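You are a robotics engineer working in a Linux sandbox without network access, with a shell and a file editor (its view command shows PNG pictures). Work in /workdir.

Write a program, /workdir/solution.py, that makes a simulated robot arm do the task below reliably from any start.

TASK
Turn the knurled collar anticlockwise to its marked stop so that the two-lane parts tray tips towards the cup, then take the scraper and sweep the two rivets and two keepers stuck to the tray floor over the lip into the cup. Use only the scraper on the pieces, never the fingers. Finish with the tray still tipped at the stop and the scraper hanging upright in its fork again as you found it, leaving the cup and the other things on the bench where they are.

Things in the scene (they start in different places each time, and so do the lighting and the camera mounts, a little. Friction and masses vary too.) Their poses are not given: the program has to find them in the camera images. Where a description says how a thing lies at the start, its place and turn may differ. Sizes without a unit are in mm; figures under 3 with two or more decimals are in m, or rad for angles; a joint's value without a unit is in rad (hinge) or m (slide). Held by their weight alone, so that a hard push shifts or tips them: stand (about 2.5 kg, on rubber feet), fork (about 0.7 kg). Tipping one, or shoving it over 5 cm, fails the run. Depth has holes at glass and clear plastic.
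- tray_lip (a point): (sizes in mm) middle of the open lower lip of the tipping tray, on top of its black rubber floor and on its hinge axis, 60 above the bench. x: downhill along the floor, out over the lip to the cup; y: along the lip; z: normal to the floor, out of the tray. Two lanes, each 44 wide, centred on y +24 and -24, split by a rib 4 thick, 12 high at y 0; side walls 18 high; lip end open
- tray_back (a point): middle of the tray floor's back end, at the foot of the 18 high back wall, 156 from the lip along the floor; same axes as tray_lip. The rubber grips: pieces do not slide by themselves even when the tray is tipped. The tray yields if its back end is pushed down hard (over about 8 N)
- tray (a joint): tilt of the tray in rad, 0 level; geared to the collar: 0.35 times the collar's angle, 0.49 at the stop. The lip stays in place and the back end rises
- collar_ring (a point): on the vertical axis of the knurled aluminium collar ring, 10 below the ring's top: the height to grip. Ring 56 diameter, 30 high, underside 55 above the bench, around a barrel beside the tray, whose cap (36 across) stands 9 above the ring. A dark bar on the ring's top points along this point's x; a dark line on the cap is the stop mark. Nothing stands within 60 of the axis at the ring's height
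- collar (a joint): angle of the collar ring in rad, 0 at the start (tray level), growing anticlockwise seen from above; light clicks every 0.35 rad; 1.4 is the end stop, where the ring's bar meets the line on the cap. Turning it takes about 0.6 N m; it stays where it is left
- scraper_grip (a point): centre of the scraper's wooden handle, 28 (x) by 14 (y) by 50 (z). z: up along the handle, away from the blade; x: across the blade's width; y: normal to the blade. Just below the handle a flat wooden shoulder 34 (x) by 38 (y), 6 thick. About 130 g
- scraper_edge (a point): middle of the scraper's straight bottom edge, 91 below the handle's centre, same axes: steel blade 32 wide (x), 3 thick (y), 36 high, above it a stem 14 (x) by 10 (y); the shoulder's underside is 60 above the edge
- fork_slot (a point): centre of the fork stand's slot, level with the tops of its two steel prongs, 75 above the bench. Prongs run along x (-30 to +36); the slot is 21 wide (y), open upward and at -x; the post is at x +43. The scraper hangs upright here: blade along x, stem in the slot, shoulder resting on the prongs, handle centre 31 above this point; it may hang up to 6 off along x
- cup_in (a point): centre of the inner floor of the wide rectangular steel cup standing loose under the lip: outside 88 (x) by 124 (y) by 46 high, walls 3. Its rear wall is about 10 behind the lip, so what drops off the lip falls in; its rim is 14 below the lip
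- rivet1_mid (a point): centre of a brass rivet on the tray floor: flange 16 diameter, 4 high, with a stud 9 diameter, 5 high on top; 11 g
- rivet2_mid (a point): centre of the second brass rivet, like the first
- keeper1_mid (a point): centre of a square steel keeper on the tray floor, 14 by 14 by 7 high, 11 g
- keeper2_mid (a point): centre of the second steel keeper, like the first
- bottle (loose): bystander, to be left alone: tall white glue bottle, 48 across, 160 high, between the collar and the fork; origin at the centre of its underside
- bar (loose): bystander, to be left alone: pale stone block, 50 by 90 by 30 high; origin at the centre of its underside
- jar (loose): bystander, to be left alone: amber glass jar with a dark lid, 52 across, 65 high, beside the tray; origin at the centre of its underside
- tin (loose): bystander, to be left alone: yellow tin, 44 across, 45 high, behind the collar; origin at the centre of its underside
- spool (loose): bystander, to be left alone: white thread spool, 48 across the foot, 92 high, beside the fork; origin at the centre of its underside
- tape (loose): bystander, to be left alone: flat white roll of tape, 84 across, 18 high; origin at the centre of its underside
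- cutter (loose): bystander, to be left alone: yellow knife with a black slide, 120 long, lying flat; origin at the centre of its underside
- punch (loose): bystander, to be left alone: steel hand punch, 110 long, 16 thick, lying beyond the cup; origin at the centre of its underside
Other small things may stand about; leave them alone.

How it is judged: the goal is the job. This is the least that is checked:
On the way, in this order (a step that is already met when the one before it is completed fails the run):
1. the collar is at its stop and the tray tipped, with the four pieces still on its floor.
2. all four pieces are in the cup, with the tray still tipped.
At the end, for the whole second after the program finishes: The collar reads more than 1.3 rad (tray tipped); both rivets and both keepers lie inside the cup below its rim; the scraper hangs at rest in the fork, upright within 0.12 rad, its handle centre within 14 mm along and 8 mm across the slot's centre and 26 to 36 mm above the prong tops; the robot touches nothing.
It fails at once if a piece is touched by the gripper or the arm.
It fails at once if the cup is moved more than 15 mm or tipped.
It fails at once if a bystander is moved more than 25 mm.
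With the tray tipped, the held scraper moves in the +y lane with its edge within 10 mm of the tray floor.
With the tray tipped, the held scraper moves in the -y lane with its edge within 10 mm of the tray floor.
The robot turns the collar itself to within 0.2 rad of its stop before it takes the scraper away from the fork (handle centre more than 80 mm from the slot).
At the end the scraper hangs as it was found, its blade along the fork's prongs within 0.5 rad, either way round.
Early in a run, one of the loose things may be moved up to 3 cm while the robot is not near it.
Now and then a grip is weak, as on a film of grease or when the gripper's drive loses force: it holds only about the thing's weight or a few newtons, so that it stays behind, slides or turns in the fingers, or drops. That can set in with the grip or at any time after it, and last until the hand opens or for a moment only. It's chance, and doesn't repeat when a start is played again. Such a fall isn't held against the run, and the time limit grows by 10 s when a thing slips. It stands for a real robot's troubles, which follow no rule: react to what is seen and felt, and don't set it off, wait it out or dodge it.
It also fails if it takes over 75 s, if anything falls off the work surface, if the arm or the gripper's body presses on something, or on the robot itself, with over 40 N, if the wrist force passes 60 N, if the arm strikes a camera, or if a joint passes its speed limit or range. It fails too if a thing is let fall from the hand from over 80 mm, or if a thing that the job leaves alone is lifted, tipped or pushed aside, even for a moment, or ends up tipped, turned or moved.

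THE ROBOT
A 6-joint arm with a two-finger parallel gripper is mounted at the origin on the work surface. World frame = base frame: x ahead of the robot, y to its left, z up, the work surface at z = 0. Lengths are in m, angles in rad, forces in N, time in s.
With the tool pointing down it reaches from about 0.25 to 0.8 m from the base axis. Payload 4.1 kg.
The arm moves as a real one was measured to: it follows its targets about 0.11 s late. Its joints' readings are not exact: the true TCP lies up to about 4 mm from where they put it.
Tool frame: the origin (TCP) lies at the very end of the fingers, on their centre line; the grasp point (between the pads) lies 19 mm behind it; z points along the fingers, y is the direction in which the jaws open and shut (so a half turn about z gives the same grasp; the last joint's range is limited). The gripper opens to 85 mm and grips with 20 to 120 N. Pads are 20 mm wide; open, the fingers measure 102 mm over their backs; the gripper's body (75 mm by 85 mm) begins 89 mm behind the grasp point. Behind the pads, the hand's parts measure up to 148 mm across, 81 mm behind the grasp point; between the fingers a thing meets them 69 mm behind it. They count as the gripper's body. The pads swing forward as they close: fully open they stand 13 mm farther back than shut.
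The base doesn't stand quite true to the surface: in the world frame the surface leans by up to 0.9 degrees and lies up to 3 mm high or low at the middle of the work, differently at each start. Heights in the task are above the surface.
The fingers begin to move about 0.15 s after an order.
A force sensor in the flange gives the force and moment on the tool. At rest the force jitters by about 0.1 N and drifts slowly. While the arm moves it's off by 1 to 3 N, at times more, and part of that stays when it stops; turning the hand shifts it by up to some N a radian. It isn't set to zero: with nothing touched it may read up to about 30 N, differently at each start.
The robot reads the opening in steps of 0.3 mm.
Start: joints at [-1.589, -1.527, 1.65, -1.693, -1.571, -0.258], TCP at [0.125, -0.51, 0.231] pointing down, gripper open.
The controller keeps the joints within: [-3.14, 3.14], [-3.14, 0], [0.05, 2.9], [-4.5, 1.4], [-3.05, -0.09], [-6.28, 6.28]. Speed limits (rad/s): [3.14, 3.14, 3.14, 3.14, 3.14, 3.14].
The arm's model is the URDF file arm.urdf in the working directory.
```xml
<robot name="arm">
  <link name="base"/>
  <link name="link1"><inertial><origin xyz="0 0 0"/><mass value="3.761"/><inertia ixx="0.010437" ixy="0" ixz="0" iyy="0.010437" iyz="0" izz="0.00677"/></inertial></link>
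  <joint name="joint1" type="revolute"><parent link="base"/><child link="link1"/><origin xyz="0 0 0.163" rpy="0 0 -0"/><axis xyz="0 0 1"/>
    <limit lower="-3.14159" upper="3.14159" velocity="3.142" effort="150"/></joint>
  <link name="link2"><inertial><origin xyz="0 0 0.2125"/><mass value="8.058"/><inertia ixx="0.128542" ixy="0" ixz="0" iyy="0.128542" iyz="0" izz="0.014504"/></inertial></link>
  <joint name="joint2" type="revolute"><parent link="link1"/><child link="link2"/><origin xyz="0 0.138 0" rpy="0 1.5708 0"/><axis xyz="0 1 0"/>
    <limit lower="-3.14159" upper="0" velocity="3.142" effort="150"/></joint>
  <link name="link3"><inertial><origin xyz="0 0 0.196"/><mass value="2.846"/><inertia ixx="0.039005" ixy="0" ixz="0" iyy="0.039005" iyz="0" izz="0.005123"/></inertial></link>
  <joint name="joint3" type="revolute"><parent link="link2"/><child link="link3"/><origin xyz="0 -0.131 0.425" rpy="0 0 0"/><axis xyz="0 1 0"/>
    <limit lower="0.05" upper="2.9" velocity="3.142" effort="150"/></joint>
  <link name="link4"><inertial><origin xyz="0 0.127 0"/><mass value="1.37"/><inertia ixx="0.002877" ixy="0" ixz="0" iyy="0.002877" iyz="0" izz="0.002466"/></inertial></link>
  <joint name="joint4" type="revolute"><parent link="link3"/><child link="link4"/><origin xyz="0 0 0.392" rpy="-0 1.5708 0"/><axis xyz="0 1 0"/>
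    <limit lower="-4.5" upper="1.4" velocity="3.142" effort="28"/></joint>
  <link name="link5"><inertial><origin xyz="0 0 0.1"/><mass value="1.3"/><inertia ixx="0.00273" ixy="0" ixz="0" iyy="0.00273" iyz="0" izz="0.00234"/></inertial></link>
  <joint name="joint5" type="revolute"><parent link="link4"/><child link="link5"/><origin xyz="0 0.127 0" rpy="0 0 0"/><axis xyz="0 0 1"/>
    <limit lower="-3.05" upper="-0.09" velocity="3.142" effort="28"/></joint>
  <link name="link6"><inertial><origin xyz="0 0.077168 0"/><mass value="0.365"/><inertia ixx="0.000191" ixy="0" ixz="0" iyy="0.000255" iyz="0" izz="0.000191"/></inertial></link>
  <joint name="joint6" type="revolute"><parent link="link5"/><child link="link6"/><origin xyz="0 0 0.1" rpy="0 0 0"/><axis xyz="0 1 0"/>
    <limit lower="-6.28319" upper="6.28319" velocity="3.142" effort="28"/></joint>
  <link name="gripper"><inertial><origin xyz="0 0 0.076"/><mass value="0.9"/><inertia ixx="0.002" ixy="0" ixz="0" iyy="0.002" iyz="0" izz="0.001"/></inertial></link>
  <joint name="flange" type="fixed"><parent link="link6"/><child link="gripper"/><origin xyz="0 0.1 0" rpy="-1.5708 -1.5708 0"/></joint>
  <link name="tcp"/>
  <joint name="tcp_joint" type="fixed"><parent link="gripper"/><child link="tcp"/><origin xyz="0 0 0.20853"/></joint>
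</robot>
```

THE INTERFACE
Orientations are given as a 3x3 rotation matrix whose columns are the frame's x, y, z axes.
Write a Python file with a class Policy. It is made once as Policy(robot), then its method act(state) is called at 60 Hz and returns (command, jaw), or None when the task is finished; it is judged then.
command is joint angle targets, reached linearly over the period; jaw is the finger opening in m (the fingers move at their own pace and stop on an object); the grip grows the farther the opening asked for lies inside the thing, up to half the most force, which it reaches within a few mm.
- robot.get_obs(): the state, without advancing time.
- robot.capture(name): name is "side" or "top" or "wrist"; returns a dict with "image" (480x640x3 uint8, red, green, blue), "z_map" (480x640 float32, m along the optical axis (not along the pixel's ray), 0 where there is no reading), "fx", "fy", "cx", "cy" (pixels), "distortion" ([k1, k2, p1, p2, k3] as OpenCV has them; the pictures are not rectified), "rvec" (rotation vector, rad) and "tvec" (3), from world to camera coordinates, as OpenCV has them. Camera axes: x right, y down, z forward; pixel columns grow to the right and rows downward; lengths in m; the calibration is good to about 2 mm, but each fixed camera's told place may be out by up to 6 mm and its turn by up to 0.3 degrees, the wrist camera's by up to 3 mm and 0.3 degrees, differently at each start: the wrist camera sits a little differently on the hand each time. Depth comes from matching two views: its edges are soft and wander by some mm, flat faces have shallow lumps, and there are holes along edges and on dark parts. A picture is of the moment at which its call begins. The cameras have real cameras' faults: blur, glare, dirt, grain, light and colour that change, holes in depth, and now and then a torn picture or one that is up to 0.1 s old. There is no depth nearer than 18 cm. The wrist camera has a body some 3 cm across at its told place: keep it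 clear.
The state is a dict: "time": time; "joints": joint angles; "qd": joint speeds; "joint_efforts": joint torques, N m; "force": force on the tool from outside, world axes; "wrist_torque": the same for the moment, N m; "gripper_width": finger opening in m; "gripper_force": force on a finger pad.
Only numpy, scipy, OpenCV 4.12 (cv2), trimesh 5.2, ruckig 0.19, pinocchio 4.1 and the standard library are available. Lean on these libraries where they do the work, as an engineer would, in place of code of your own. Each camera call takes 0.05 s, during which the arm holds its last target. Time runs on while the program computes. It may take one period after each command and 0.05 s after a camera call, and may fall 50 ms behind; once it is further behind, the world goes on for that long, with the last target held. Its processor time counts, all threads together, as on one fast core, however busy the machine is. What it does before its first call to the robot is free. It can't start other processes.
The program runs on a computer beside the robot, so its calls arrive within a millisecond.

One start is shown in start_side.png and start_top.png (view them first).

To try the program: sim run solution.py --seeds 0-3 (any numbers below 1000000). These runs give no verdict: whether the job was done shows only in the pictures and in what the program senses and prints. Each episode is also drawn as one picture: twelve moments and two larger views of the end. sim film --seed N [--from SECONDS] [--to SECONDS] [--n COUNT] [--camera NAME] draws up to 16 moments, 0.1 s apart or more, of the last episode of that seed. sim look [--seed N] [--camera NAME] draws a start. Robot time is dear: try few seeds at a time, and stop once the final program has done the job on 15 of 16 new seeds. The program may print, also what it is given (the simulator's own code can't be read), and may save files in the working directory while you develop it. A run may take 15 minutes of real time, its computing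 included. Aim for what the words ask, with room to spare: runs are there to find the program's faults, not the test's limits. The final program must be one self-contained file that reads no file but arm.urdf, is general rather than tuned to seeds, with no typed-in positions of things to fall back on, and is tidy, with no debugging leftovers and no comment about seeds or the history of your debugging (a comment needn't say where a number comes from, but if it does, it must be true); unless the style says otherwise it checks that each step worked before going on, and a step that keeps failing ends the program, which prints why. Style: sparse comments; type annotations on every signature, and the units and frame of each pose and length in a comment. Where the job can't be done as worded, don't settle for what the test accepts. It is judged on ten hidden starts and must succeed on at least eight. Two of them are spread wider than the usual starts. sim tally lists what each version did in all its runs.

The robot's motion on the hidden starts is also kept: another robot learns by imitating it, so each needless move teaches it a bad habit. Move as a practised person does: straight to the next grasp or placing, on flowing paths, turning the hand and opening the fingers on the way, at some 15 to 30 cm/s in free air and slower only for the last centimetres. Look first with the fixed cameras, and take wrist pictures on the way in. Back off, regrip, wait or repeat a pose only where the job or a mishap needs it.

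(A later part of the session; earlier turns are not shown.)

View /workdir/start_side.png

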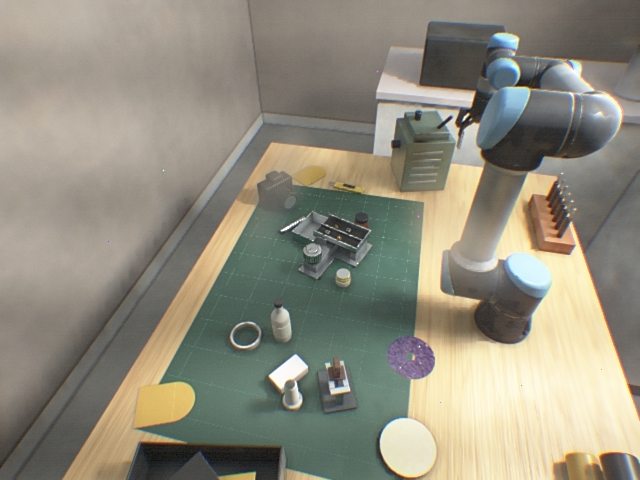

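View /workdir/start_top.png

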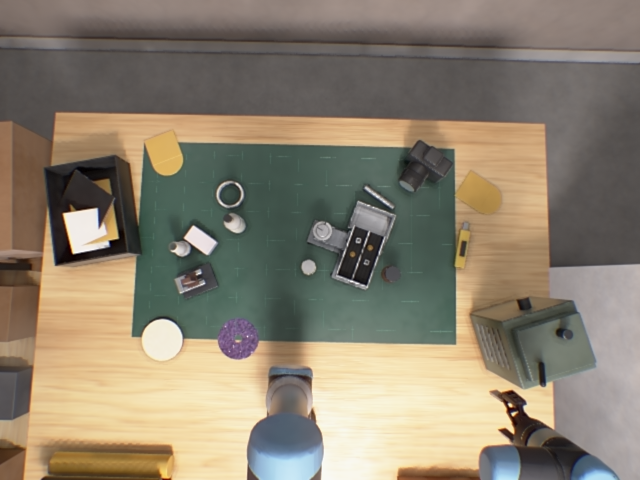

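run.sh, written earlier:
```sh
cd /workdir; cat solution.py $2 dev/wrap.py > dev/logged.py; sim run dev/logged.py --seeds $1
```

```bash
cd /workdir && cat -n solution.py | sed -n 1,430p
```

```bash
cd /workdir && cat -n solution.py | sed -n 430,900p; cat dev/t8.py; cat dev/run.sh; cat dev/x4.py
```

```text
     1	"""Tip the parts tray with its collar, sweep both lanes into the cup, hang the scraper back.
     2	
     3	Units are m, rad, s and N unless a table says mm. A pose is a 4x4 matrix; `a @ b` places b in a's frame.
     4	Tray, scraper and fork have the axes that the task gives them. The hand frame is the tool frame turned
     5	over: origin at the TCP, x towards the wrist camera, y along the jaws, z up the fingers.
     6	"""
     7	from collections import deque
     8	from collections.abc import Callable, Generator, Sequence
     9	from dataclasses import dataclass
    10	from functools import partial
    11	from itertools import product
    12	from typing import Any, NamedTuple
    13	
    14	import cv2
    15	import numpy as np
    16	import pinocchio as pin
    17	from scipy.interpolate import CubicHermiteSpline
    18	from scipy.spatial import KDTree
    19	from scipy.spatial.transform import Rotation
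    20	
    21	Array = np.ndarray
    22	type Steps[T] = Generator[None, None, T]  # yields once per control period
    23	
    24	DT = 1 / 60
    25	FAST, NEAR, SWEEP, SLOW = 0.28, 0.16, 0.125, 0.045  # m/s
    26	TURN, JOINT_SPEED = 1.4, 2.7  # rad/s: turning the collar; most for any joint
    27	ACCEL = 0.8  # m/s^2
    28	LEVER, TILT_LEVER = 0.15, 0.3  # m of path that one rad of turning, and of tilting, the hand counts for
    29	TURN_OVER = np.diag([1.0, -1.0, -1.0, 1.0])  # hand pose in the tool frame
    30	OPEN, AJAR = 0.085, 0.040  # m between the jaws
    31	FIRM = 30.0  # N on a pad; less is a weak grip
    32	
    33	COLLAR_STOP, GEAR = 1.4, 0.35  # rad; tray tilt per collar angle
    34	COLLAR_XY = (-0.050, 0.130)  # m, collar axis in the stand frame (level, on the bench under the lip)
    35	LIP_Z, RING_Z, HANDLE_Z = 0.060, 0.075, 0.106  # m above the bench
    36	CLEAR_Z = 0.190  # m above the bench, clears the bottle and the tipped tray
    37	CARRY = CLEAR_Z - 0.015  # m, lift from its seat that brings the scraper's edge to that height
    38	PAD_Z = 0.018  # m, z of a gripped thing in the hand frame
    39	EDGE_Z = -0.091  # m, z of the blade's edge in the scraper frame
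    40	LANES = (-0.024, 0.024)  # m, y in the tray frame
    41	START_X, TIGHT_X, END_X = -0.150, -0.153, 0.008  # m, x of the blade's edge in the tray frame
    42	GAP = 0.002  # m from the floor up to the edge, half a rivet's flange
    43	END_PITCH = -0.35  # rad from the floor's normal: the handle rights itself towards the lip
    44	
    45	# Solids are boxes (x0, x1, y0, y1, z0, z1), mm in the part's own frame.
    46	TRAY = np.array([(-159, 0, -49, 49, -5, 0), (-159, 0, 46, 49, 0, 18), (-159, 0, -49, -46, 0, 18),
    47	                 (-159, 0, -2, 2, 0, 12), (-159, -156, -49, 49, 0, 18)]) / 1000
    48	SCRAPER = np.array([(-14, 14, -7, 7, -25, 25), (-17, 17, -19, 19, -31, -25),
    49	                    (-7, 7, -5, 5, -55, -31), (-16, 16, -1.5, 1.5, -91, -55)]) / 1000
    50	# The fork's origin is on the bench under the slot; the stand is a rough outline with the tray level.
    51	FORK = np.array([(-30, 50, 10.5, 22, 69, 75), (-30, 50, -22, -10.5, 69, 75),
    52	                 (36, 50, -22, 22, 8, 75), (-48, 60, -40, 40, 0, 8)]) / 1000
    53	STAND = np.array([(-159, 0, -49, 49, 0, 65), (-75, -25, 49, 130, 0, 38),
    54	                  (-74, -26, 106, 154, 0, 89)]) / 1000
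    55	LOADED_FORK = np.vstack([FORK, SCRAPER + HANDLE_Z * np.array([0, 0, 0, 0, 1, 1])])
    56	# Outline of the open +y fingertip as the wrist camera sees it, mm in the hand frame.
    57	FINGERTIP = np.array([(10, 49, 43), (10, 49, 13.5), (10, 42.7, 13.5), (-10, 42.7, 13.5), (-10, 42.7, 48)]) / 1000
    58	# Balls (x, y, z, radius) around the hand behind its pads, the camera and the wrist, mm in the hand frame.
    59	HAND = np.array([(0, 35, 55, 20), (0, -35, 55, 20), (0, 45, 95, 28), (0, -45, 95, 28), (0, 0, 135, 48),
    60	                 (0, 0, 190, 48), (75, 0, 188, 22), (0, 0, 250, 50), (0, 0, 310, 65)]) / 1000
    61	
    62	
    63	class Failure(Exception):
    64	    """A step kept failing."""
    65	
    66	
    67	class Dropped(Exception):
    68	    """The scraper is neither in the hand nor known to be in its fork."""
    69	
    70	
    71	def pose(x: float = 0, y: float = 0, z: float = 0, yaw: float = 0, roll: float = 0, pitch: float = 0) -> Array:
    72	    """Shift (m), then turn (rad) about the new z, x and y."""
    73	    out = np.eye(4)
    74	    out[:3, :3] = pin.rpy.rpyToMatrix(roll, 0, yaw) @ pin.rpy.rpyToMatrix(0, pitch, 0)
    75	    out[:3, 3] = x, y, z
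    76	    return out
    77	
    78	
    79	def coords(frame: Array) -> Array:
    80	    """The arguments of pose() that give `frame`."""
    81	    return np.r_[frame[:3, 3], Rotation.from_matrix(frame[:3, :3]).as_euler("ZXY")]
    82	
    83	
    84	def inv(frame: Array) -> Array:
    85	    return np.linalg.inv(frame)
    86	
    87	
    88	def local(frame: Array, points: Array) -> Array:
    89	    """Points (m) of the parent frame, expressed in `frame`."""
    90	    return (points - frame[:3, 3]) @ frame[:3, :3]
    91	
    92	
    93	def nearest_turn(angle: float, to: float) -> float:
    94	    return to + (angle - to + np.pi) % (2 * np.pi) - np.pi
    95	
    96	
    97	def thin(points: Array, count: int) -> Array:
    98	    return points[np.linspace(0, len(points) - 1, min(count, len(points))).astype(int)]
    99	
   100	
   101	# ---------------------------------------------------------------- perception
   102	
   103	def box_offsets(boxes: Array, points: Array) -> Array:
   104	    """Vectors (m, part frame) from the nearest box to each point."""
   105	    axes = points.T[:, None]
   106	    offsets = axes - np.clip(axes, boxes.T[0::2, :, None], boxes.T[1::2, :, None])
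   107	    return offsets[:, (offsets ** 2).sum(0).argmin(0), np.arange(len(points))].T
   108	
   109	
   110	def collar_offsets(points: Array) -> Array:
   111	    """Vectors (m) from the collar to each point; origin on the bench under the collar's axis."""
   112	    radius = np.hypot(points[:, 0], points[:, 1])[:, None] + 1e-9
   113	    size = np.where(points[:, 2:] > 0.090, 0.018, 0.028)
   114	    return np.c_[points[:, :2] * np.maximum(1 - size / radius, 0), points[:, 2] - np.clip(points[:, 2], 0.070, 0.094)]
   115	
   116	
   117	def front_faces(boxes: Array, eye: Array) -> Array:
   118	    """The faces, as flat boxes, that are turned towards `eye` (m, part frame)."""
   119	    faces = []
   120	    for box, axis in product(boxes, range(3)):
   121	        side = np.clip(eye[axis], *box[2 * axis:2 * axis + 2])
   122	        if side != eye[axis]:
   123	            faces.append(np.r_[box[:2 * axis], side, side, box[2 * axis + 2:]])
   124	    return np.array(faces)
   125	
   126	
   127	@dataclass
   128	class View:
   129	    points: Array  # m, world
   130	    brown: Array  # for each point, whether it has the colour of wood
   131	    eye: Array  # m, the camera's place in the world
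   132	    hand: Array  # world pose at the moment of a wrist picture
   133	
   134	    def only(self, keep: Array) -> "View":
   135	        return View(self.points[keep], self.brown[keep], self.eye, self.hand)
   136	
   137	    def distance(self, solid: Array, place: Array) -> Array:
   138	        """From each point to a solid with the world pose `place`, m."""
   139	        return np.linalg.norm(box_offsets(solid, local(place, self.points)), axis=1)
   140	
   141	
   142	def fit(solid: Array | None, view: View, guess: Array, free: Sequence[int], reach: float) -> tuple[Array, float]:
   143	    """Lay a solid (None: the collar) on the points within `reach` (m) of its world pose `guess`, by robust ICP.
   144	
   145	    `free` picks from x, y, z and the turns about them, in the part's frame.
   146	    Returns the world pose and the share of those points that lie on the solid.
   147	    """
   148	    if solid is None:
   149	        offsets_of, low, high = collar_offsets, np.array([-0.028, -0.028, 0.07]), np.array([0.028, 0.028, 0.094])
   150	    else:
   151	        offsets_of = partial(box_offsets, front_faces(solid, local(guess, view.eye)))
   152	        low, high = solid[:, 0::2].min(0), solid[:, 1::2].max(0)
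   153	    near = local(guess, view.points)
   154	    near = thin(near[np.all((near > low - reach) & (near < high + reach), axis=1)], 4000)
   155	    near = thin(near[np.linalg.norm(offsets_of(near), axis=1) < reach], 1800)
   156	    if len(near) < 60:
   157	        return guess, 0.0
   158	    shift, free = np.eye(4), list(free)
   159	    damping = np.diag(np.repeat([0.5, 1e-3], 3)[free])
   160	    for scale in np.r_[np.geomspace(reach / 2, 0.001, 10), np.full(6, 0.001)]:
   161	        points = local(shift, near)
   162	        offsets = offsets_of(points)
   163	        error = np.linalg.norm(offsets, axis=1)
   164	        normals = offsets / (error[:, None] + 1e-9)
   165	        rows = np.c_[normals, np.cross(points, normals)][:, free]
   166	        weighted = rows.T / (1 + (error / scale) ** 2)
   167	        twist = np.zeros(6)
   168	        twist[free] = np.linalg.solve(weighted @ rows + damping, weighted @ error)
   169	        shift = shift @ pin.exp6(twist).homogeneous
   170	    return guess @ shift, float(np.mean(error < 0.002))
   171	
   172	
   173	def find_bench(view: View, centre: Array, radius: float) -> Array:
   174	    """World pose of the bench surface within `radius` of `centre` (m, world x and y); origin under the base."""
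   175	    flat = view.points[np.abs(view.points[:, 2]) < 0.03]
   176	    flat = thin(flat[np.hypot(*(flat[:, :2] - centre).T) < radius], 3000)
   177	    if len(flat) < 200:
   178	        return np.eye(4)
   179	    rows = np.c_[flat[:, :2], np.ones(len(flat))]
   180	    error = np.abs(flat[:, 2] - np.median(flat[:, 2]))
   181	    for _ in range(6):
   182	        keep = error <= 2.5 * np.median(error)
   183	        plane = np.linalg.lstsq(rows[keep], flat[keep, 2], rcond=None)[0]
   184	        error = np.abs(flat[:, 2] - rows @ plane)
   185	    return pose(z=plane[2], roll=plane[1], pitch=-plane[0])
   186	
   187	
   188	class HeightMap:
   189	    """Heights (m) above the bench, on a grid over the arm's reach in the bench frame."""
   190	    CELL, HALF, SIZE = 0.004, 1.1, 550  # m, m, cells a side
   191	
   192	    def __init__(self, view: View, bench: Array) -> None:
   193	        self.bench = bench
   194	        points = local(bench, view.points).astype(np.float32)
   195	        points = points[points[:, 2] > -0.02]
   196	        self.z = np.full(self.SIZE ** 2, np.nan, np.float32)
   197	        np.fmax.at(self.z, self.cells(points[:, 0], points[:, 1]), points[:, 2])
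   198	
   199	    def cells(self, x: Array, y: Array) -> Array:
   200	        i, j = (np.clip((v + self.HALF) / self.CELL, 0, self.SIZE - 1).astype(np.int32) for v in (x, y))
   201	        return i * self.SIZE + j
   202	
   203	    def match(self, boxes: Array, peak: Sequence[float], near: Array | None = None) -> tuple[Array, float]:
   204	        """World pose of an upright part, anywhere or close to the world pose `near`, and the misfit (0 to 1).
   205	
   206	        `peak` is a point on top of the part (m, part frame); it is tried at every cell of its height.
   207	        """
   208	        low, high = boxes[:, [0, 2]].min(0) - 0.012, boxes[:, [1, 3]].max(0) + 0.012
   209	        spacing = np.sqrt(np.prod(high - low) / 300)
   210	        x, y = np.mgrid[low[0]:high[0]:spacing, low[1]:high[1]:spacing].reshape(2, -1, 1)
   211	        over = (x >= boxes[:, 0]) & (x <= boxes[:, 1]) & (y >= boxes[:, 2]) & (y <= boxes[:, 3])
   212	        model = (over * boxes[:, 5]).max(1).astype(np.float32)
   213	        weight = np.where(model > 0.03, 1, 0.4) * np.where(model > 0.085, 3, 1)
   214	        offsets = (x + 1j * y).ravel() - complex(*peak[:2])
   215	
   216	        i, j = np.divmod(np.flatnonzero(np.abs(self.z - peak[2]) < 0.013), self.SIZE)
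   217	        spots = (i + 1j * j + 0.5 + 0.5j) * self.CELL - self.HALF * (1 + 1j)
   218	        if near is None:
   219	            spots = spots[(np.abs(spots) > 0.25) & (np.abs(spots) < 0.85) & ((i + j) % 2 == 0)]
   220	            yaws = np.arange(-np.pi, np.pi, 0.1)
   221	        else:
   222	            before = coords(inv(self.bench) @ near @ pose(*peak))
   223	            spots = spots[np.abs(spots - complex(*before[:2])) < 0.05]
   224	            yaws = before[3] + np.linspace(-0.24, 0.24, 13)
   225	        if not len(spots):
   226	            return self.bench, 1.0
   227	        costs = []
   228	        for yaw in yaws:
   229	            at = (spots[:, None] + offsets * np.exp(1j * yaw)).astype(np.complex64)
   230	            error = np.minimum(np.abs(self.z[self.cells(at.real, at.imag)] - model) / 0.025, 1)
   231	            costs.append(np.nan_to_num(error, nan=0.5) @ weight / weight.sum())
   232	        k, n = np.unravel_index(np.argmin(costs), (len(yaws), len(spots)))
   233	        found = pose(spots[n].real, spots[n].imag, yaw=yaws[k]) @ pose(-peak[0], -peak[1])
   234	        return self.bench @ found, float(costs[k][n])
   235	
   236	
   237	def intrinsics(shot: dict[str, Any]) -> Array:
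   238	    return np.array([[shot["fx"], 0, shot["cx"]], [0, shot["fy"], shot["cy"]], [0, 0, 1]])
   239	
   240	
   241	def camera_pose(shot: dict[str, Any]) -> Array:
   242	    """The camera's told world pose."""
   243	    return inv(pin.SE3(cv2.Rodrigues(shot["rvec"])[0], np.asarray(shot["tvec"])).homogeneous)
   244	
   245	
   246	def mount_error(shot: dict[str, Any], camera: Array) -> Array:
   247	    """Shift (m) of the wrist camera from its told pose `camera`, both in the hand frame, by the open fingertips."""
   248	    outline = np.vstack([np.linspace(a, b, 12)[1:-1] for a, b in zip(FINGERTIP, FINGERTIP[1:])])
   249	    outline = np.vstack([outline, outline * [1, -1, 1]])
   250	    image = cv2.GaussianBlur(np.log(shot["image"].astype(np.float32) + 20), (0, 0), 1.0)
   251	    edges = np.sqrt(np.hypot(cv2.Sobel(image, -1, 1, 0), cv2.Sobel(image, -1, 0, 1)).sum(2))
   252	
   253	    def pixels(shift: Array) -> Array:
   254	        return cv2.projectPoints(local(camera, outline - shift), np.zeros(3), np.zeros(3),
   255	                                 intrinsics(shot), shot["distortion"])[0][:, 0]
   256	
   257	    told = pixels(np.zeros(3))
   258	    slope = np.stack([pixels(axis) - told for axis in 0.001 * np.eye(3)])
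   259	    shifts = np.mgrid[-5.2:5.3:0.4, -5.2:5.3:0.4, -5.6:5.7:0.8].reshape(3, -1).T  # mm
   260	    at = (told + np.tensordot(shifts, slope, 1)).astype(np.float32)
   261	    score = cv2.remap(edges, at, None, cv2.INTER_LINEAR).mean(1)
   262	    return shifts[np.argsort(score)[-5:]].mean(0) / 1000
   263	
   264	
   265	def rearmost_pieces(view: View, tray: Array) -> dict[float, float]:
   266	    """For each lane with a piece in it, how far back the pieces reach (m, x in the tray frame)."""
   267	    x, y, z = local(tray, view.points).T
   268	    along, across = np.arange(-0.152, 0.004, 0.003), np.linspace(-0.0165, 0.0165, 12)
   269	    found = {}
   270	    for lane in LANES:
   271	        raised = (z > 0.003) & (z < 0.017) & (np.abs(y - lane) < 0.017)
   272	        cells = np.histogram2d(x[raised], y[raised] - lane, (along, across))[0] > 0
   273	        rows = np.flatnonzero(cv2.erode(cells.astype(np.uint8), np.ones((3, 3)), borderValue=0).any(1))
   274	        if len(rows):
   275	            found[lane] = along[rows[0] - 1]
   276	    return found
   277	
   278	
   279	def find_fallen(view: View) -> Array | None:
   280	    """World pose of the scraper, lying any way, among points that belong to no known part."""
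   281	    wood = thin(view.points[view.brown], 1500)
   282	    best, most = None, 200
   283	    for _ in range(3):
   284	        if len(wood) < 40:
   285	            break
   286	        cluster = max(KDTree(wood).query_ball_point(wood, 0.03), key=len)
   287	        centre, wood = wood[cluster].mean(0), np.delete(wood, cluster, 0)
   288	        near = view.only(np.linalg.norm(view.points - centre, axis=1) < 0.11)
   289	        for yaw, pitch, spin in product(np.arange(8) * np.pi / 4, (0.5, np.pi / 2), (0, np.pi / 2)):
   290	            guess = pose(*centre - [0, 0, 0.01], yaw, 0, pitch) @ pose(z=0.008, yaw=spin)
   291	            if np.mean(near.distance(SCRAPER, guess) < 0.01) < 0.15:
   292	                continue
   293	            place, _ = fit(SCRAPER, near, guess, range(6), 0.02)
   294	            on_it = near.distance(front_faces(SCRAPER, local(place, near.eye)), place) < 0.0015
   295	            count = np.sum(on_it & (near.brown == (local(place, near.points)[:, 2] > -0.032)))
   296	            if count > most:
   297	                best, most = place, count
   298	    if best is None:
   299	        return None
   300	    best, share = fit(SCRAPER, view, best, range(6), 0.006)
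   301	    return best if share > 0.6 else None
   302	
   303	
   304	# -------------------------------------------------------------------- motion
   305	
   306	class Via(NamedTuple):
   307	    hand: Array  # world pose
   308	    speed: float  # m/s on the way there
   309	    blend: float = 0.0  # m before the corner at which the path starts to round it
   310	
   311	
   312	def plan(start: Array, velocity: Array, vias: Sequence[Via]) -> Array:
   313	    """World coords() of the hand for each period, on a rounded path from the present motion to rest."""
   314	    scale = np.array([1, 1, 1, LEVER, TILT_LEVER, TILT_LEVER])
   315	    corners, speeds, blends = [start * scale], [], [0.0]
   316	    for via in vias:
   317	        corner = coords(via.hand)
   318	        corner[3] = nearest_turn(corner[3], corners[-1][3] / LEVER)
   319	        if np.linalg.norm(corner * scale - corners[-1]) > 5e-4:
   320	            corners.append(corner * scale)
   321	            speeds.append(via.speed)
   322	            blends.append(via.blend)
   323	    speed = float(np.linalg.norm(velocity * scale))
   324	    ahead = corners[1] - corners[0] if speeds else np.zeros(6)
   325	    if speed > 0.005 and ahead @ (velocity * scale) <= 0.995 * speed * np.linalg.norm(ahead):
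   326	        run_on = 0.55 * speed ** 2 / ACCEL + 0.001
   327	        corners.insert(1, (start + velocity / speed * run_on) * scale)
   328	        speeds.insert(0, speed)
   329	        blends.insert(1, run_on)
   330	    if not speeds:
   331	        return start[None]
   332	    blends[-1] = 0.0
   333	
   334	    legs = np.diff(corners, axis=0)
   335	    cuts = legs / np.maximum(np.linalg.norm(legs, axis=1), np.add(blends[:-1], blends[1:]))[:, None]
   336	    path, limit = [corners[0][None]], [np.array([speed])]
   337	    t = np.linspace(0, 1, 25)[1:, None]
   338	    for i, corner in enumerate(corners[1:]):
   339	        here, entry = path[-1][-1], corner - cuts[i] * blends[i + 1]
   340	        if np.linalg.norm(entry - here) > 1e-5:
   341	            path.append(here + t * (entry - here))
   342	            limit.append(np.full(len(t), speeds[i]))
   343	        if blends[i + 1]:
   344	            leave = corner + cuts[i + 1] * blends[i + 1]
   345	            path.append((1 - t) ** 2 * entry + 2 * t * (1 - t) * corner + t ** 2 * leave)
   346	            limit.append(np.linspace(speeds[i], speeds[i + 1], len(t)))
   347	    path, limit = np.vstack(path), np.concatenate(limit)
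   348	
   349	    chords = np.diff(path, axis=0)
   350	    ds = np.linalg.norm(chords, axis=1) + 1e-9
   351	    s = np.r_[0, np.cumsum(ds)]
   352	    curvature = 2 * np.linalg.norm(np.diff(chords / ds[:, None], axis=0), axis=1) / (ds[1:] + ds[:-1])
   353	    limit[1:-1] = np.minimum(limit[1:-1], np.sqrt(1.5 * ACCEL / (curvature + 1e-9)))
   354	    limit[-1] = 0
   355	    gain = 2 * ACCEL * s
   356	    speeding_up = np.minimum.accumulate(limit ** 2 - gain) + gain
   357	    slowing_down = np.minimum.accumulate((limit ** 2 + gain)[::-1])[::-1] - gain
   358	    v = np.sqrt(np.minimum(speeding_up, slowing_down).clip(0))
   359	    times = np.r_[0, np.cumsum(2 * ds / (v[1:] + v[:-1]))]
   360	    along = CubicHermiteSpline(times, s, v)(np.minimum(np.arange(DT, times[-1] + DT, DT), times[-1]))
   361	    return np.stack([np.interp(along, s, axis) for axis in path.T], 1) / scale
   362	
   363	
   364	class Arm:
   365	    """Turns hand paths into joint targets and keeps the latest readings."""
   366	
   367	    def __init__(self, robot: Any) -> None:
   368	        self.model = pin.buildModelFromUrdf("arm.urdf")
   369	        self.data = self.model.createData()
   370	        self.tcp = self.model.getFrameId("tcp")
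   371	        self.low, self.high = self.model.lowerPositionLimit + 0.03, self.model.upperPositionLimit - 0.03
   372	        self.state = robot.get_obs()
   373	        self.forces: deque[Array] = deque(maxlen=20)  # N, world axes, bias included
   374	        self.joints = np.array(self.state["joints"])
   375	        self.target = coords(self.hand_at(self.joints))  # world
   376	        self.velocity = np.zeros(6)
   377	        self.jaw = OPEN
   378	
   379	    def sense(self, state: dict[str, Any]) -> None:
   380	        self.state = state
   381	        self.forces.append(np.array(state["force"]))
   382	
   383	    def hand_at(self, joints: Array) -> Array:
   384	        """World pose."""
   385	        pin.framesForwardKinematics(self.model, self.data, joints)
   386	        return self.data.oMf[self.tcp].homogeneous @ TURN_OVER
   387	
   388	    @property
   389	    def hand(self) -> Array:
   390	        """Measured world pose."""
   391	        return self.hand_at(self.state["joints"])
   392	
   393	    @property
   394	    def aim(self) -> Array:
   395	        """Commanded world pose."""
   396	        return pose(*self.target)
   397	
   398	    @property
   399	    def firm(self) -> bool:
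   400	        return self.state["gripper_force"] > FIRM
   401	
   402	    def solve(self, hand: Array, joints: Array) -> Array:
   403	        """Joint angles close to `joints` for the world pose `hand`."""
   404	        goal = pin.SE3(hand @ TURN_OVER)
   405	        for _ in range(3):
   406	            jacobian = pin.computeFrameJacobian(self.model, self.data, joints, self.tcp)
   407	            error = pin.log6(pin.SE3(self.hand_at(joints) @ TURN_OVER).actInv(goal)).vector
   408	            joints = joints + np.linalg.solve(jacobian.T @ jacobian + 1e-6 * np.eye(6), jacobian.T @ error)
   409	        return joints
   410	
   411	    def command(self) -> tuple[Array, float]:
   412	        joints = self.solve(self.aim, self.joints)
   413	        step = joints - self.joints
   414	        self.joints = np.clip(self.joints + step / max(1, np.abs(step).max() / (JOINT_SPEED * DT)), self.low, self.high)
   415	        if np.abs(joints - self.joints).max() > 0.2:
   416	            raise Failure("the path leaves the arm's reach")
   417	        return self.joints, self.jaw
   418	
   419	    def can_follow(self, *hands: Array) -> bool:
   420	        """Whether a path through these world poses keeps the joints well within range and speed."""
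   421	        joints = self.joints
   422	        for target in plan(self.target, np.zeros(6), [Via(hand, FAST) for hand in hands])[::4]:
   423	            joints, before = self.solve(pose(*target), joints), joints
   424	            if (np.any(joints < self.low + 0.1) or np.any(joints > self.high - 0.1) or joints[2] > 2.72
   425	                    or np.abs(joints - before).max() > 4 * DT * JOINT_SPEED):
   426	                return False
   427	        return True
   428	
   429	    def move(self, *vias: Via, until: Callable[[], bool] = lambda: False) -> Steps[bool]:
   430	        """Follow the vias (none: brake); True if `until` cut the move short, with the hand still under way."""
```

```text
   430	        """Follow the vias (none: brake); True if `until` cut the move short, with the hand still under way."""
   431	        for target in plan(self.target, self.velocity, vias):
   432	            self.velocity, self.target = (target - self.target) / DT, target
   433	            yield
   434	            if until():
   435	                return True
   436	        self.velocity = np.zeros(6)
   437	        return False
   438	
   439	    def approach(self, *vias: Via, short: float) -> Steps[None]:
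   440	        """Follow the vias until `short` (m) of the last one, and leave the hand under way."""
   441	        yield from self.move(*vias, until=lambda: np.linalg.norm(self.target[:3] - vias[-1].hand[:3, 3]) < short)
   442	
   443	    def feel(self, *vias: Via, newtons: float, ride: Array | None = None) -> Steps[bool]:
   444	        """Follow the vias; stop and return False if the force changes by `newtons`.
   445	
   446	        Pressed lightly along `ride` (unit vector, world), the hand gives way by up to 2 mm.
   447	        """
   448	        before, give = np.mean(self.forces, 0), 0.0
   449	        for target in plan(self.target, self.velocity, vias):
   450	            force = np.mean(list(self.forces)[-4:], 0) - before
   451	            if np.linalg.norm(force) > newtons:
   452	                self.halt()
   453	                return False
   454	            if ride is not None:
   455	                give = min(give + 0.003 * DT * max(force @ ride - 2, 0), 0.002)
   456	                target[:3] += give * ride
   457	            self.velocity, self.target = (target - self.target) / DT, target
   458	            yield
   459	        self.velocity = np.zeros(6)
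   460	        return True
   461	
   462	    def halt(self) -> None:
   463	        """Give up the lead that the target has over the arm."""
   464	        here = coords(self.hand)
   465	        here[3] = nearest_turn(here[3], self.target[3])
   466	        self.target, self.velocity = here, np.zeros(6)
   467	
   468	    def wait(self, seconds: float, until: Callable[[], bool] = lambda: False) -> Steps[None]:
   469	        self.velocity = np.zeros(6)
   470	        for _ in range(round(seconds / DT)):
   471	            yield
   472	            if until():
   473	                return
   474	
   475	    def grip(self, width: float) -> Steps[bool]:
   476	        """Close on a thing `width` (m) across, again if the grip is weak; True if the fingers stopped on it."""
   477	        for attempt in range(3):
   478	            if attempt:
   479	                print("The grip is weak; closing again.")
   480	                yield from self.release(width + 0.016)
   481	            self.jaw = max(width - 0.014, 0)
   482	            yield from self.wait(0.7, lambda: self.firm)
   483	            yield from self.wait(0.05)
   484	            if abs(self.state["gripper_width"] - width) > 0.006:
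   485	                return False
   486	            if self.firm:
   487	                break
   488	        return True
   489	
   490	    def release(self, opening: float) -> Steps[None]:
   491	        """Open to `opening` (m); returns once the pads are clear."""
   492	        clear = min(self.state["gripper_width"] + 0.009, opening - 0.002)
   493	        self.jaw = opening
   494	        yield from self.wait(1.0, lambda: self.state["gripper_width"] > clear)
   495	
   496	    def ease_off(self) -> Steps[None]:
   497	        """Let the squeeze on the collar fade, and with it the twist left in the pads."""
   498	        width, yaw = self.state["gripper_width"], self.target[3]
   499	        for share in np.linspace(0, 1, round(0.6 / DT)):
   500	            self.jaw = width - 0.001 + 0.0055 * share
   501	            self.target[3] = yaw - 0.013 * share ** 2
   502	            yield
   503	
   504	
   505	# ----------------------------------------------------------------------- job
   506	
   507	class Policy:
   508	    def __init__(self, robot: Any) -> None:
   509	        self.robot = robot
   510	        self.arm = Arm(robot)
   511	        self.rays: dict[str, Array] = {}
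   512	        self.told_mount = np.eye(4)  # wrist camera pose in the hand frame
   513	        self.mount = np.zeros(3)  # m, hand frame: its true place less the told one
   514	        self.clutter = np.empty((0, 3))  # m, world: what stands on the bench, fork and scraper aside
   515	        self.stand = self.tray = self.fork = np.eye(4)  # world poses
   516	        self.hung = self.seat = np.eye(4)  # world poses of the scraper in the fork: as seen, and as it goes back
   517	        self.held = np.eye(4)  # scraper pose in the hand frame
   518	        self.carrying = False
   519	        self.collar = 0.0  # rad
   520	        self.lanes = list(LANES)  # still to sweep
   521	        self.start_pitch = 0.0  # rad, the blade from the floor's normal at the back wall
   522	        self.steps = self.job()
   523	
   524	    def act(self, state: dict[str, Any]) -> tuple[Array, float] | None:
   525	        self.arm.sense(state)
   526	        try:
   527	            if self.carrying and state["gripper_width"] < 0.006:
   528	                self.steps.throw(Dropped())
   529	            else:
   530	                next(self.steps)
   531	            return self.arm.command()
   532	        except StopIteration:
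   533	            print("Done: the tray is tipped, both lanes are clear and the scraper hangs in its fork.")
   534	        except Failure as reason:
   535	            print(f"Stopped: {reason}.")
   536	        return None
   537	
   538	    def job(self) -> Steps[None]:
   539	        self.survey()
   540	        yield from self.tip_tray()
   541	        lost = False
   542	        for _ in range(7):
   543	            try:
   544	                if lost:
   545	                    yield from self.recover()
   546	                else:
   547	                    if (yield from self.take_scraper()) and self.lanes:
   548	                        yield from self.sweep()
   549	                    yield from self.hang_scraper()
   550	                lost = False
   551	            except Dropped:
   552	                print("The scraper has got away; looking for it.")
   553	                lost, self.carrying = True, False
   554	                continue
   555	            x, y, _, yaw, _, _ = coords(inv(self.fork) @ self.hung)
   556	            if not self.lanes and abs(x) < 0.009 and abs(y) < 0.007 and abs(yaw) < 0.25:
   557	                break
   558	        else:
   559	            raise Failure("the scraper keeps slipping")
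   560	        if self.collar < COLLAR_STOP - 0.04:
   561	            print("The tray has sunk; turning the collar back to its stop.")
   562	            yield from self.tip_tray()
   563	
   564	    # -- seeing
   565	
   566	    def look(self, camera: str = "wrist") -> View:
   567	        shot = self.robot.capture(camera)
   568	        if camera not in self.rays:
   569	            pixels = np.mgrid[:480, :640][::-1].reshape(2, -1).T.astype(np.float32)
   570	            flat = cv2.undistortPoints(pixels[:, None], intrinsics(shot), shot["distortion"])
   571	            self.rays[camera] = np.c_[flat[:, 0], np.ones(len(flat))]
   572	        place, depth = camera_pose(shot), shot["z_map"]
   573	        hand = place @ inv(self.told_mount)
   574	        seen = depth > 0
   575	        if camera == "wrist":
   576	            place[:3, 3] += hand[:3, :3] @ self.mount
   577	            seen[::2] &= depth[::2] < 0.27  # beyond the blade, a quarter of the pixels will do
   578	            seen[:, ::2] &= depth[:, ::2] < 0.27
   579	        seen = np.flatnonzero(seen)
   580	        points = self.rays[camera][seen] * depth.ravel()[seen, None]
   581	        red, green, _ = shot["image"].reshape(-1, 3)[seen].T
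   582	        return View(points @ place[:3, :3].T + place[:3, 3], red > 1.15 * green, place[:3, 3], hand)
   583	
   584	    def see(self, find: Callable[[View], bool], what: str) -> Steps[View]:
   585	        """Take a wrist picture in passing; only if `find` makes nothing of it, stop for more from higher up."""
   586	        for _ in range(5):
   587	            view = self.look()
   588	            if find(view):
   589	                return view
   590	            yield from self.arm.move(Via(self.arm.aim @ pose(z=0.01), NEAR))
   591	            yield from self.arm.wait(0.1)
   592	        raise Failure(f"the wrist camera cannot make out {what}")
   593	
   594	    def survey(self) -> None:
   595	        """Rough poses of stand and fork from the top camera, and the wrist camera's true place."""
   596	        shots = [self.robot.capture("wrist") for _ in range(3)]
   597	        self.told_mount = inv(self.arm.hand) @ camera_pose(shots[0])
   598	        self.mount = np.median([mount_error(shot, self.told_mount) for shot in shots], 0)
   599	        for _ in range(5):
   600	            view = self.look("top")
   601	            heights = HeightMap(view, find_bench(view, np.array([0.5, 0]), 0.35))
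   602	            self.stand, stand_misfit = heights.match(STAND, (*COLLAR_XY, 0.091))
   603	            self.fork, fork_misfit = heights.match(LOADED_FORK, (0, 0, 0.128))
   604	            if max(stand_misfit, fork_misfit) < 0.42:
   605	                self.hung = self.fork @ pose(z=HANDLE_Z)
   606	                x, y, z = local(self.fork, view.points).T
   607	                self.clutter = view.points[(z > 0.02) & (z < CLEAR_Z) & (np.hypot(x, y) > 0.06)]
   608	                return
   609	        raise Failure("the top camera does not show both the tray and the scraper in its fork")
   610	
   611	    def find_collar(self, view: View) -> bool:
   612	        heights = HeightMap(view, find_bench(view, self.stand[:2, 3], 0.25))
   613	        stand, misfit = heights.match(STAND[1:], (*COLLAR_XY, 0.091), self.stand)
   614	        collar, share = fit(None, view, stand @ pose(*COLLAR_XY), (0, 1), 0.010)
   615	        if misfit > 0.45 or share < 0.8:
   616	            return False
   617	        self.stand = collar @ pose(yaw=coords(inv(collar) @ self.stand)[3]) @ inv(pose(*COLLAR_XY))
   618	        return True
   619	
   620	    def find_tray(self, view: View) -> bool:
   621	        """Update the tray's pose, and from it the stand's and the collar's angle."""
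   622	        hinge = self.stand @ pose(z=LIP_Z)
   623	        near = local(hinge, view.points)
   624	        near = thin(near[(np.abs(near[:, 0] + 0.085) < 0.05) & (np.abs(near[:, 1]) < 0.04)], 500)
   625	        tilt = max(np.linspace(0, GEAR * COLLAR_STOP, 15),
   626	                   key=lambda a: np.sum(np.abs(local(pose(pitch=a), near)[:, 2]) < 0.004))
   627	        tray, share = fit(TRAY, view, hinge @ pose(pitch=tilt), range(6), 0.012)
   628	        bench = find_bench(view, self.stand[:2, 3], 0.25)
   629	        x, y, z, yaw, roll, tilt = coords(inv(bench) @ tray)
   630	        if share < 0.72 or abs(z - LIP_Z) > 0.003 or abs(roll) > 0.025:
   631	            return False
   632	        self.tray, self.stand, self.collar = tray, bench @ pose(x, y, yaw=yaw), tilt / GEAR
   633	        return True
   634	
   635	    def find_hung(self, view: View) -> bool:
   636	        """Update the poses of the fork and of the scraper hanging upright in it."""
   637	        heights = HeightMap(view, find_bench(view, self.fork[:2, 3], 0.2))
   638	        rough, misfit = heights.match(LOADED_FORK, (0, 0, 0.130), self.fork)
   639	        if misfit > 0.36:
   640	            return False
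   641	        rough, _ = fit(LOADED_FORK, view, rough, (0, 1, 5), 0.006)
   642	        height = local(rough, view.points)[:, 2]
   643	        hung, share = fit(SCRAPER, view.only(height > 0.078), rough @ pose(z=HANDLE_Z), (0, 1, 5), 0.008)
   644	        fork, fork_share = fit(FORK, view.only((height > 0.065) & (height < 0.077)), rough, (0, 1, 5), 0.008)
   645	        if min(share, fork_share) < 0.7:
   646	            return False
   647	        self.fork, self.hung = fork, hung
   648	        return True
   649	
   650	    def find_held(self, view: View) -> bool:
   651	        """Update the scraper's pose in the hand: it can slide and turn only in the pads' plane."""
   652	        x, y, z = local(view.hand, view.points).T
   653	        half = np.where(z > -0.002, self.arm.state["gripper_width"] / 2 - 0.001, 0.017)
   654	        view = view.only((np.abs(x) < 0.11) & (np.abs(y) < half) & (z > -0.125))
   655	        view = view.only(np.minimum(view.distance(TRAY, self.tray), view.distance(FORK, self.fork)) > 0.006)
   656	        free = (0, 2, 4) if abs(self.held[1, 1]) > 0.7 else (1, 2, 3)
   657	        found = []
   658	        for slide, turn in product((0, 0.015, 0.03), (0, -0.25, 0.25, -0.5, 0.5)):
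   659	            found.append(fit(SCRAPER, view, view.hand @ pose(z=-slide, pitch=turn) @ self.held, free, 0.02))
   660	            if found[-1][1] > 0.8:
   661	                break
   662	        scraper, share = max(found, key=lambda pair: pair[1])
   663	        if share < 0.6:
   664	            return False
   665	        self.held = inv(view.hand) @ scraper
   666	        return True
   667	
   668	    # -- world poses of the hand
   669	
   670	    def raised(self, height: float) -> Array:
   671	        """Where it is aimed now, brought up to at least `height` (m) above the bench."""
   672	        return pose(z=max(height - local(self.stand, self.arm.target[:3])[2], 0)) @ self.arm.aim
   673	
   674	    def at_collar(self, z: float) -> Array:
   675	        """On the collar's axis, `z` (m) above the bench; the camera faces the tray at mid-turn."""
   676	        return self.stand @ pose(*COLLAR_XY, z, self.collar - COLLAR_STOP / 2 - np.pi / 2)
   677	
   678	    def at_handle(self, lift: float = 0) -> Array:
   679	        """`lift` (m) above the grip on the hanging scraper, turned the way nearer to how it sweeps."""
   680	        return self.hung @ pose(z=lift - PAD_Z, yaw=np.pi * (self.fork[:3, 0] @ self.stand[:3, 1] > 0))
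   681	
   682	    def at_fork(self, lift: float) -> Array:
   683	        """Holding the scraper `lift` (m) above its seat."""
   684	        return self.seat @ pose(z=lift) @ inv(self.held)
   685	
   686	    def at_floor(self, x: float, y: float, z: float) -> Array:
   687	        """Holding the blade's edge at x, y, z (m, tray frame); a pitched blade keeps farther off the back wall."""
   688	        ends = (START_X + 0.01, END_X)
   689	        pitch = np.interp(x, ends, (self.start_pitch, min(self.start_pitch, END_PITCH)))
   690	        x += np.interp(x, ends, (-0.016 * np.tan(self.start_pitch), 0))
   691	        return self.tray @ pose(x, y, z, pitch=pitch) @ pose(z=-EDGE_Z, yaw=-np.pi / 2) @ inv(self.held)
   692	
   693	    # -- doing
   694	
   695	    def tip_tray(self) -> Steps[None]:
   696	        arm = self.arm
   697	        arm.jaw = OPEN
   698	        yield from arm.approach(Via(self.raised(CLEAR_Z + 0.015), NEAR, 0.03), Via(self.at_collar(0.215), FAST, 0.05),
   699	                                Via(self.at_collar(0.14), NEAR), short=0.022)
   700	        for _ in range(4):
   701	            yield from self.see(self.find_collar, "the collar")
   702	            down = yield from arm.feel(Via(self.at_collar(0.112), NEAR, 0.02),
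   703	                                       Via(self.at_collar(RING_Z - PAD_Z), NEAR), newtons=12)
   704	            if down and (yield from arm.grip(0.056)):
   705	                yield from arm.move(Via(arm.aim @ pose(yaw=COLLAR_STOP + 0.005 - self.collar), TURN * LEVER))
   706	                yield from arm.ease_off()  # a jolt can set the pieces sliding
   707	            yield from arm.release(OPEN)
   708	            yield from arm.approach(Via(self.raised(0.21), NEAR), short=0.05)
   709	            yield from self.see(self.find_tray, "the tray")
   710	            if self.collar > COLLAR_STOP - 0.03:
   711	                return
   712	            print(f"The collar is at {self.collar:.2f} rad, short of its stop; gripping again.")
   713	            yield from arm.move(Via(self.at_collar(0.17), NEAR))
   714	        raise Failure("the collar does not reach its stop")
   715	
   716	    def take_scraper(self) -> Steps[bool]:
   717	        """Grip the scraper and start to lift it out; False if the grip turns weak on the way."""
   718	        arm = self.arm
   719	        if np.hypot(*local(self.hung, arm.target[:3])[:2]) > 0.03:
   720	            yield from arm.approach(Via(self.raised(CLEAR_Z + 0.02), NEAR, 0.045),
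   721	                                    Via(self.at_handle(0.13), FAST, 0.045),
   722	                                    Via(self.at_handle(0.06), NEAR), short=0.025)
   723	        for _ in range(3):
   724	            yield from self.see(self.find_hung, "the scraper in its fork")
   725	            arm.jaw = AJAR
   726	            down = yield from arm.feel(Via(self.at_handle(0.045), NEAR, 0.015), Via(self.at_handle(), NEAR), newtons=10)
   727	            if down and (yield from arm.grip(0.014)):
   728	                break
   729	            yield from arm.release(OPEN)
   730	            yield from arm.move(Via(self.at_handle(0.09), NEAR))
   731	        else:
   732	            raise Failure("the fingers cannot get hold of the scraper")
   733	        self.held, self.carrying = pose(z=PAD_Z), True
   734	        self.seat = self.fork @ pose(z=HANDLE_Z, yaw=np.pi * (arm.aim[:3, 0] @ self.fork[:3, 0] < 0))
   735	        self.choose_pitch()
   736	        yield from arm.move(Via(self.at_handle(CARRY), FAST),
   737	                            until=lambda: not arm.firm or local(self.at_handle(), arm.target[:3])[2] > 0.1)
   738	        if not arm.firm:
   739	            print("The grip has gone weak; putting the scraper back to grip it afresh.")
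   740	        return arm.firm
   741	
   742	    def choose_pitch(self) -> None:
   743	        """Enter square to the floor, which fits behind any piece, or as nearly so as the arm's reach allows."""
   744	        for self.start_pitch in np.linspace(0, -GEAR * COLLAR_STOP, 6):
   745	            if self.arm.can_follow(*(self.at_floor(START_X, lane, 0.075) for lane in LANES)):
   746	                return
   747	
   748	    def sweep(self) -> Steps[None]:
   749	        """Clear the lanes; returns early if the scraper has to be gripped afresh."""
   750	        arm = self.arm
   751	        lead_in = [Via(self.at_handle(CARRY), FAST, 0.065),
   752	                   Via(self.at_floor(START_X, self.lanes[0], 0.075), FAST, 0.04)]
   753	        tight = False
   754	        for stroke in range(8):
   755	            lane = self.lanes[0]
   756	            yield from arm.approach(*lead_in, Via(self.at_floor(START_X, lane, 0.038), FAST), short=0.008)
   757	            view = yield from self.see(lambda v: self.find_tray(v) and self.find_held(v), "the scraper over the tray")
   758	            _, _, z, _, _, turn = coords(self.held)
   759	            if z < PAD_Z - 0.018 or abs(turn) > 0.3:
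   760	                print("The scraper has slipped in the fingers; gripping it afresh in the fork.")
   761	                return
   762	            pieces = rearmost_pieces(view, self.tray)
   763	            if not pieces and not stroke and len(self.lanes) == len(LANES):
   764	                print("No piece is on the tray: they seem to have slid off by themselves when it tipped.")
   765	            start = TIGHT_X if tight or pieces.get(lane, 0) < START_X + 0.01 else START_X
   766	            push = [Via(self.at_floor(x, lane, GAP), SWEEP, 0.01) for x in np.linspace(START_X + 0.01, END_X, 5)]
   767	            swept = yield from arm.feel(Via(self.at_floor(START_X + 0.001, lane, 0.022), NEAR, 0.008),
   768	                                        Via(self.at_floor(start, lane, 0.011), SLOW * 1.5, 0.004),
   769	                                        Via(self.at_floor(start, lane, GAP), SLOW, 0.002), *push,
   770	                                        newtons=7, ride=self.tray[:3, 2])
   771	            tight = not swept
   772	            if swept:
   773	                self.lanes.pop(0)
   774	            else:
   775	                print("The blade caught on something; starting the lane again.")
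   776	            edge = local(self.tray, (arm.aim @ self.held @ pose(z=EDGE_Z))[:3, 3])
   777	            clear = self.at_floor(edge[0], edge[1], 0.042 if swept else 0.06)
   778	            if self.lanes:
   779	                lead_in = [Via(clear, NEAR, 0.02)]
   780	                if not swept:
   781	                    yield from arm.move(lead_in.pop())
   782	                continue
   783	            yield from arm.approach(Via(clear @ pose(z=0.02), NEAR), short=0.028)
   784	            view = yield from self.see(self.find_tray, "the tray")
   785	            self.lanes, lead_in = list(rearmost_pieces(view, self.tray)), []
   786	            if not self.lanes:
   787	                return
   788	            print("A piece is still on the tray; sweeping again.")
   789	            tight = True
   790	        yield from self.hang_scraper()
   791	        raise Failure("the lanes do not come clear")
   792	
   793	    def hang_scraper(self) -> Steps[None]:
   794	        arm = self.arm
   795	
   796	        def off_seat() -> Array:
   797	            """The handle's centre from its seat, m in the seat's frame."""
   798	            return local(self.seat, (arm.aim @ self.held)[:3, 3])
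   799	
   800	        if np.hypot(*off_seat()[:2]) > 0.02:
   801	            carry = self.at_fork(CARRY)
   802	            yield from arm.approach(Via(self.raised(local(self.stand, carry[:3, 3])[2]), FAST, 0.07),
   803	                                    Via(carry, FAST, 0.06), Via(self.at_fork(0.07), NEAR), short=0.025)
   804	        else:
   805	            yield from arm.move()
   806	        for _ in range(3):
   807	            yield from self.see(self.find_held, "the scraper in the hand")
   808	            vias = [Via(self.at_fork(z), NEAR, 0.01) for z in (0.068, 0.012) if z < off_seat()[2]]
   809	            yield from arm.feel(*vias, Via(self.at_fork(0.001), SLOW), newtons=6)
   810	            if off_seat()[2] < 0.006:
   811	                break
   812	            print("The scraper caught on the fork; lining it up again.")
   813	            yield from arm.move(Via(pose(z=0.03) @ arm.aim, NEAR))
   814	        else:
   815	            raise Failure("the scraper does not go into the fork")
   816	        self.carrying, self.hung = False, self.fork @ pose(z=HANDLE_Z)
   817	        yield from arm.release(0.075)
   818	        if arm.aim[2, 2] > 0.98:
   819	            yield from arm.move(Via(arm.aim @ pose(z=0.085), NEAR))
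   820	        else:
   821	            back = arm.aim @ pose(z=0.04)
   822	            yield from arm.move(Via(back, NEAR, 0.02), Via(pose(z=0.07) @ back, NEAR, 0.03),
   823	                                Via(self.at_handle(0.1), FAST))
   824	        if not any(self.find_hung(self.look()) for _ in range(3)):
   825	            raise Dropped
   826	
   827	    def recover(self) -> Steps[None]:
   828	        """Find the scraper and, unless it hangs in its fork, pick it up and hang it there."""
   829	        arm = self.arm
   830	        arm.jaw = OPEN
   831	        x, y, _, yaw, _, _ = coords(arm.hand)
   832	        yield from arm.move()
   833	        if np.hypot(*local(self.fork, arm.target[:3])[:2]) < 0.03:
   834	            yield from arm.move(Via(self.raised(0.18), NEAR))
   835	            yield from arm.wait(0.4, lambda: arm.state["gripper_width"] > 0.06)
   836	            if any(self.find_hung(self.look()) for _ in range(2)):
   837	                return
   838	        for ahead in (-0.05, 0.05, -0.2):
   839	            yield from arm.move(Via(self.raised(0.25), FAST, 0.03), Via(pose(x, y, 0.28, yaw) @ pose(x=ahead), FAST))
   840	            yield from arm.wait(0.15)
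   841	            view = self.look()
   842	            height = local(find_bench(view, arm.target[:2], 0.3), view.points)[:, 2]
   843	            view = view.only((height > 0.004) & (height < CLEAR_Z))
   844	            loose = view.only(np.minimum(view.distance(TRAY, self.tray), view.distance(FORK, self.fork)) > 0.003)
   845	            if (scraper := find_fallen(loose)) is not None:
   846	                break
   847	        else:
   848	            raise Failure("the fallen scraper is nowhere to be seen")
   849	        obstacles = np.vstack([self.clutter, view.points[view.distance(SCRAPER, scraper) > 0.01]])
   850	        hand, width = self.choose_pick(scraper, KDTree(obstacles))
   851	        arm.jaw = width + 0.03
   852	        down = yield from arm.feel(Via(pose(z=0.1) @ hand @ pose(z=0.05), FAST, 0.04),
   853	                                   Via(hand @ pose(z=0.05), NEAR, 0.02), newtons=25)
   854	        down = down and (yield from arm.feel(Via(hand, SLOW), newtons=10))
   855	        if not (down and (yield from arm.grip(width))):
   856	            yield from arm.release(width + 0.03)
   857	            yield from arm.move(Via(arm.aim @ pose(z=0.05), NEAR))
   858	            raise Dropped
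   859	        self.carrying = True
   860	        yield from self.hang_scraper()
   861	
   862	    def choose_pick(self, scraper: Array, obstacles: KDTree) -> tuple[Array, float]:
   863	        """Hand pose (world) and width (m) of a grip on the fallen scraper from which it can be hung upright.
   864	
   865	        The hand slants half way between the scraper's axis and the vertical. Sets the held pose and the seat.
   866	        """
   867	        def room(hand: Array) -> float:
   868	            centres = local(inv(hand), HAND[:, :3])
   869	            gaps = np.minimum(obstacles.query(centres)[0], local(self.stand, centres)[:, 2]) - HAND[:, 3]
   870	            return min(gaps.min(), 0.015)
   871	
   872	        options = []
   873	        for quarter, slant, half in product(range(4), np.linspace(0, 1.35, 10), range(2)):
   874	            turned = pose(yaw=quarter * np.pi / 2) @ pose(pitch=slant)
   875	            axes = (scraper @ turned)[:3, :3]
   876	            if abs(axes[2, 1]) > 0.45 or axes[2, 2] < 0.55:
   877	                continue
   878	            depth = np.clip((local(self.stand, scraper[:3, 3])[2] - 0.011) / axes[2, 2], -0.004, 0.012)
   879	            held = inv(turned @ pose(z=-depth))
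   880	            seat = self.fork @ pose(z=HANDLE_Z, yaw=half * np.pi)
   881	            hand, hanging = scraper @ inv(held), seat @ inv(held)
   882	            worst_slant = max(slant, np.arccos(min(axes[2, 2], 1)))
   883	            if (margin := min(room(hand), room(hanging))) > 0:
   884	                cost = worst_slant + 0.1 * (quarter % 2) - 30 * margin
   885	                options.append((cost, held, seat, (0.014, 0.028)[quarter % 2]))
   886	        for _, self.held, self.seat, width in sorted(options, key=lambda option: option[0]):
   887	            hand = scraper @ inv(self.held)
   888	            if self.arm.can_follow(pose(z=0.1) @ hand @ pose(z=0.05), hand, pose(z=0.27 - hand[2, 3]) @ hand,
   889	                                   self.at_fork(CARRY), self.at_fork(0), self.at_fork(0.07), self.at_handle(0.1)):
   890	                return hand, width
   891	        raise Failure("the fallen scraper lies where the hand cannot pick it up and hang it")
from ov import *
import glob
# reach with far trays, and decoy margins in the top view
caps,log=pickle.load(open('data/r07347.pkl','rb'));print('min q3',min(l['joints'][2] for l in log))
d={'obs':caps[0]['obs'],'wrist':[caps[0]],'top':[caps[3]]};p=Policy(R(d));p.survey();c=caps[7];p.held=c['held'];p.hung=c['hung']
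g=[l for l in log if l['car']][0];p.arm.joints=g['joints'];p.arm.target=g['cmd']
for x,y,yaw in((.64,-.22,-.34),(.68,-.25,-.3),(.70,-.3,-.4),(.7,-.3,.5),(.72,-.33,-.5),(.74,0,0),(.42,0,0),(.42,-.3,.6),(.42,.1,-.6)):
    p.stand=pose(x,y,yaw=yaw);p.tray=p.stand@pose(z=.06,pitch=.49);t=time.process_time();p.choose_pitch();t=time.process_time()-t
    H=[p.at_handle(CARRY),p.at_floor(START_X,-.024,.075)]
    for l in LANES: H+=[p.at_floor(START_X,l,.038),p.at_floor(START_X,l,.002),p.at_floor(END_X,l,.002),p.at_floor(END_X,l,.042)]
    print(x,y,round(np.hypot(x,y),3),p.start_pitch,round(t,3),p.arm.can_follow(*H,p.at_floor(END_X,.024,.062),pose(z=.07)@p.at_floor(END_X,.024,.062),p.at_handle(CARRY)))
seen=set()
for f in sorted(glob.glob('data/r*.pkl')):
    caps,log=pickle.load(open(f,'rb'));k=caps[3]['tvec'].round(4).tobytes()
    if k in seen: continue
    seen.add(k);d={'obs':caps[0]['obs'],'wrist':[caps[0]],'top':[caps[3]]};p=Policy(R(d));p.survey();v=p.look('top');b=find_bench(v,np.array([.5,0]),.35)
    o=[]
    for B,pk,T in((STAND,(*COLLAR_XY,.091),p.stand),(LOADED_FORK,(0,0,.128),p.fork)):
        h=HeightMap(v,b);m=h.match(B,pk)[1];ctr=(T@pose(*pk))[:2,3];h=HeightMap(v.only(np.hypot(*(v.points[:,:2]-ctr).T)>.04),b)
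        h2=HeightMap(v,b);T2=T@pose(*pk)@pose(yaw=np.pi)@inv(pose(*pk))
        o+=[m,h.match(B,pk)[1],h2.match(B,pk,T2)[1]]
    print(f,np.round(o,2))
cd /workdir; cat solution.py $2 dev/wrap.py > dev/logged.py; sim run dev/logged.py --seeds $1

class Policy(Policy):
    t0=None;td=None
    def act(self,st):
        r=super().act(st)
        if self.carrying and self.t0 is None:
            self.t0=st['time']; self.dt=np.random.default_rng().choice([1.1,1.5,1.8,9.0,9.5])
        if r and self.t0 and self.dt<st['time']-self.t0<self.dt+.3:
            if self.td is None: self.td=1;print('DROP at',st['time'],self.arm.target[:3].round(2))
            return r[0],0.02
        return r
    def choose_pick(self,s,o):
        print('fallen',s[:3,3].round(3),'z',s[:3,2].round(2),'y',s[:3,1].round(2))
        r=super().choose_pick(s,o);print('pick',coords(r[0]).round(2),r[1],'hang',coords(self.at_fork(0)).round(2));return r
```

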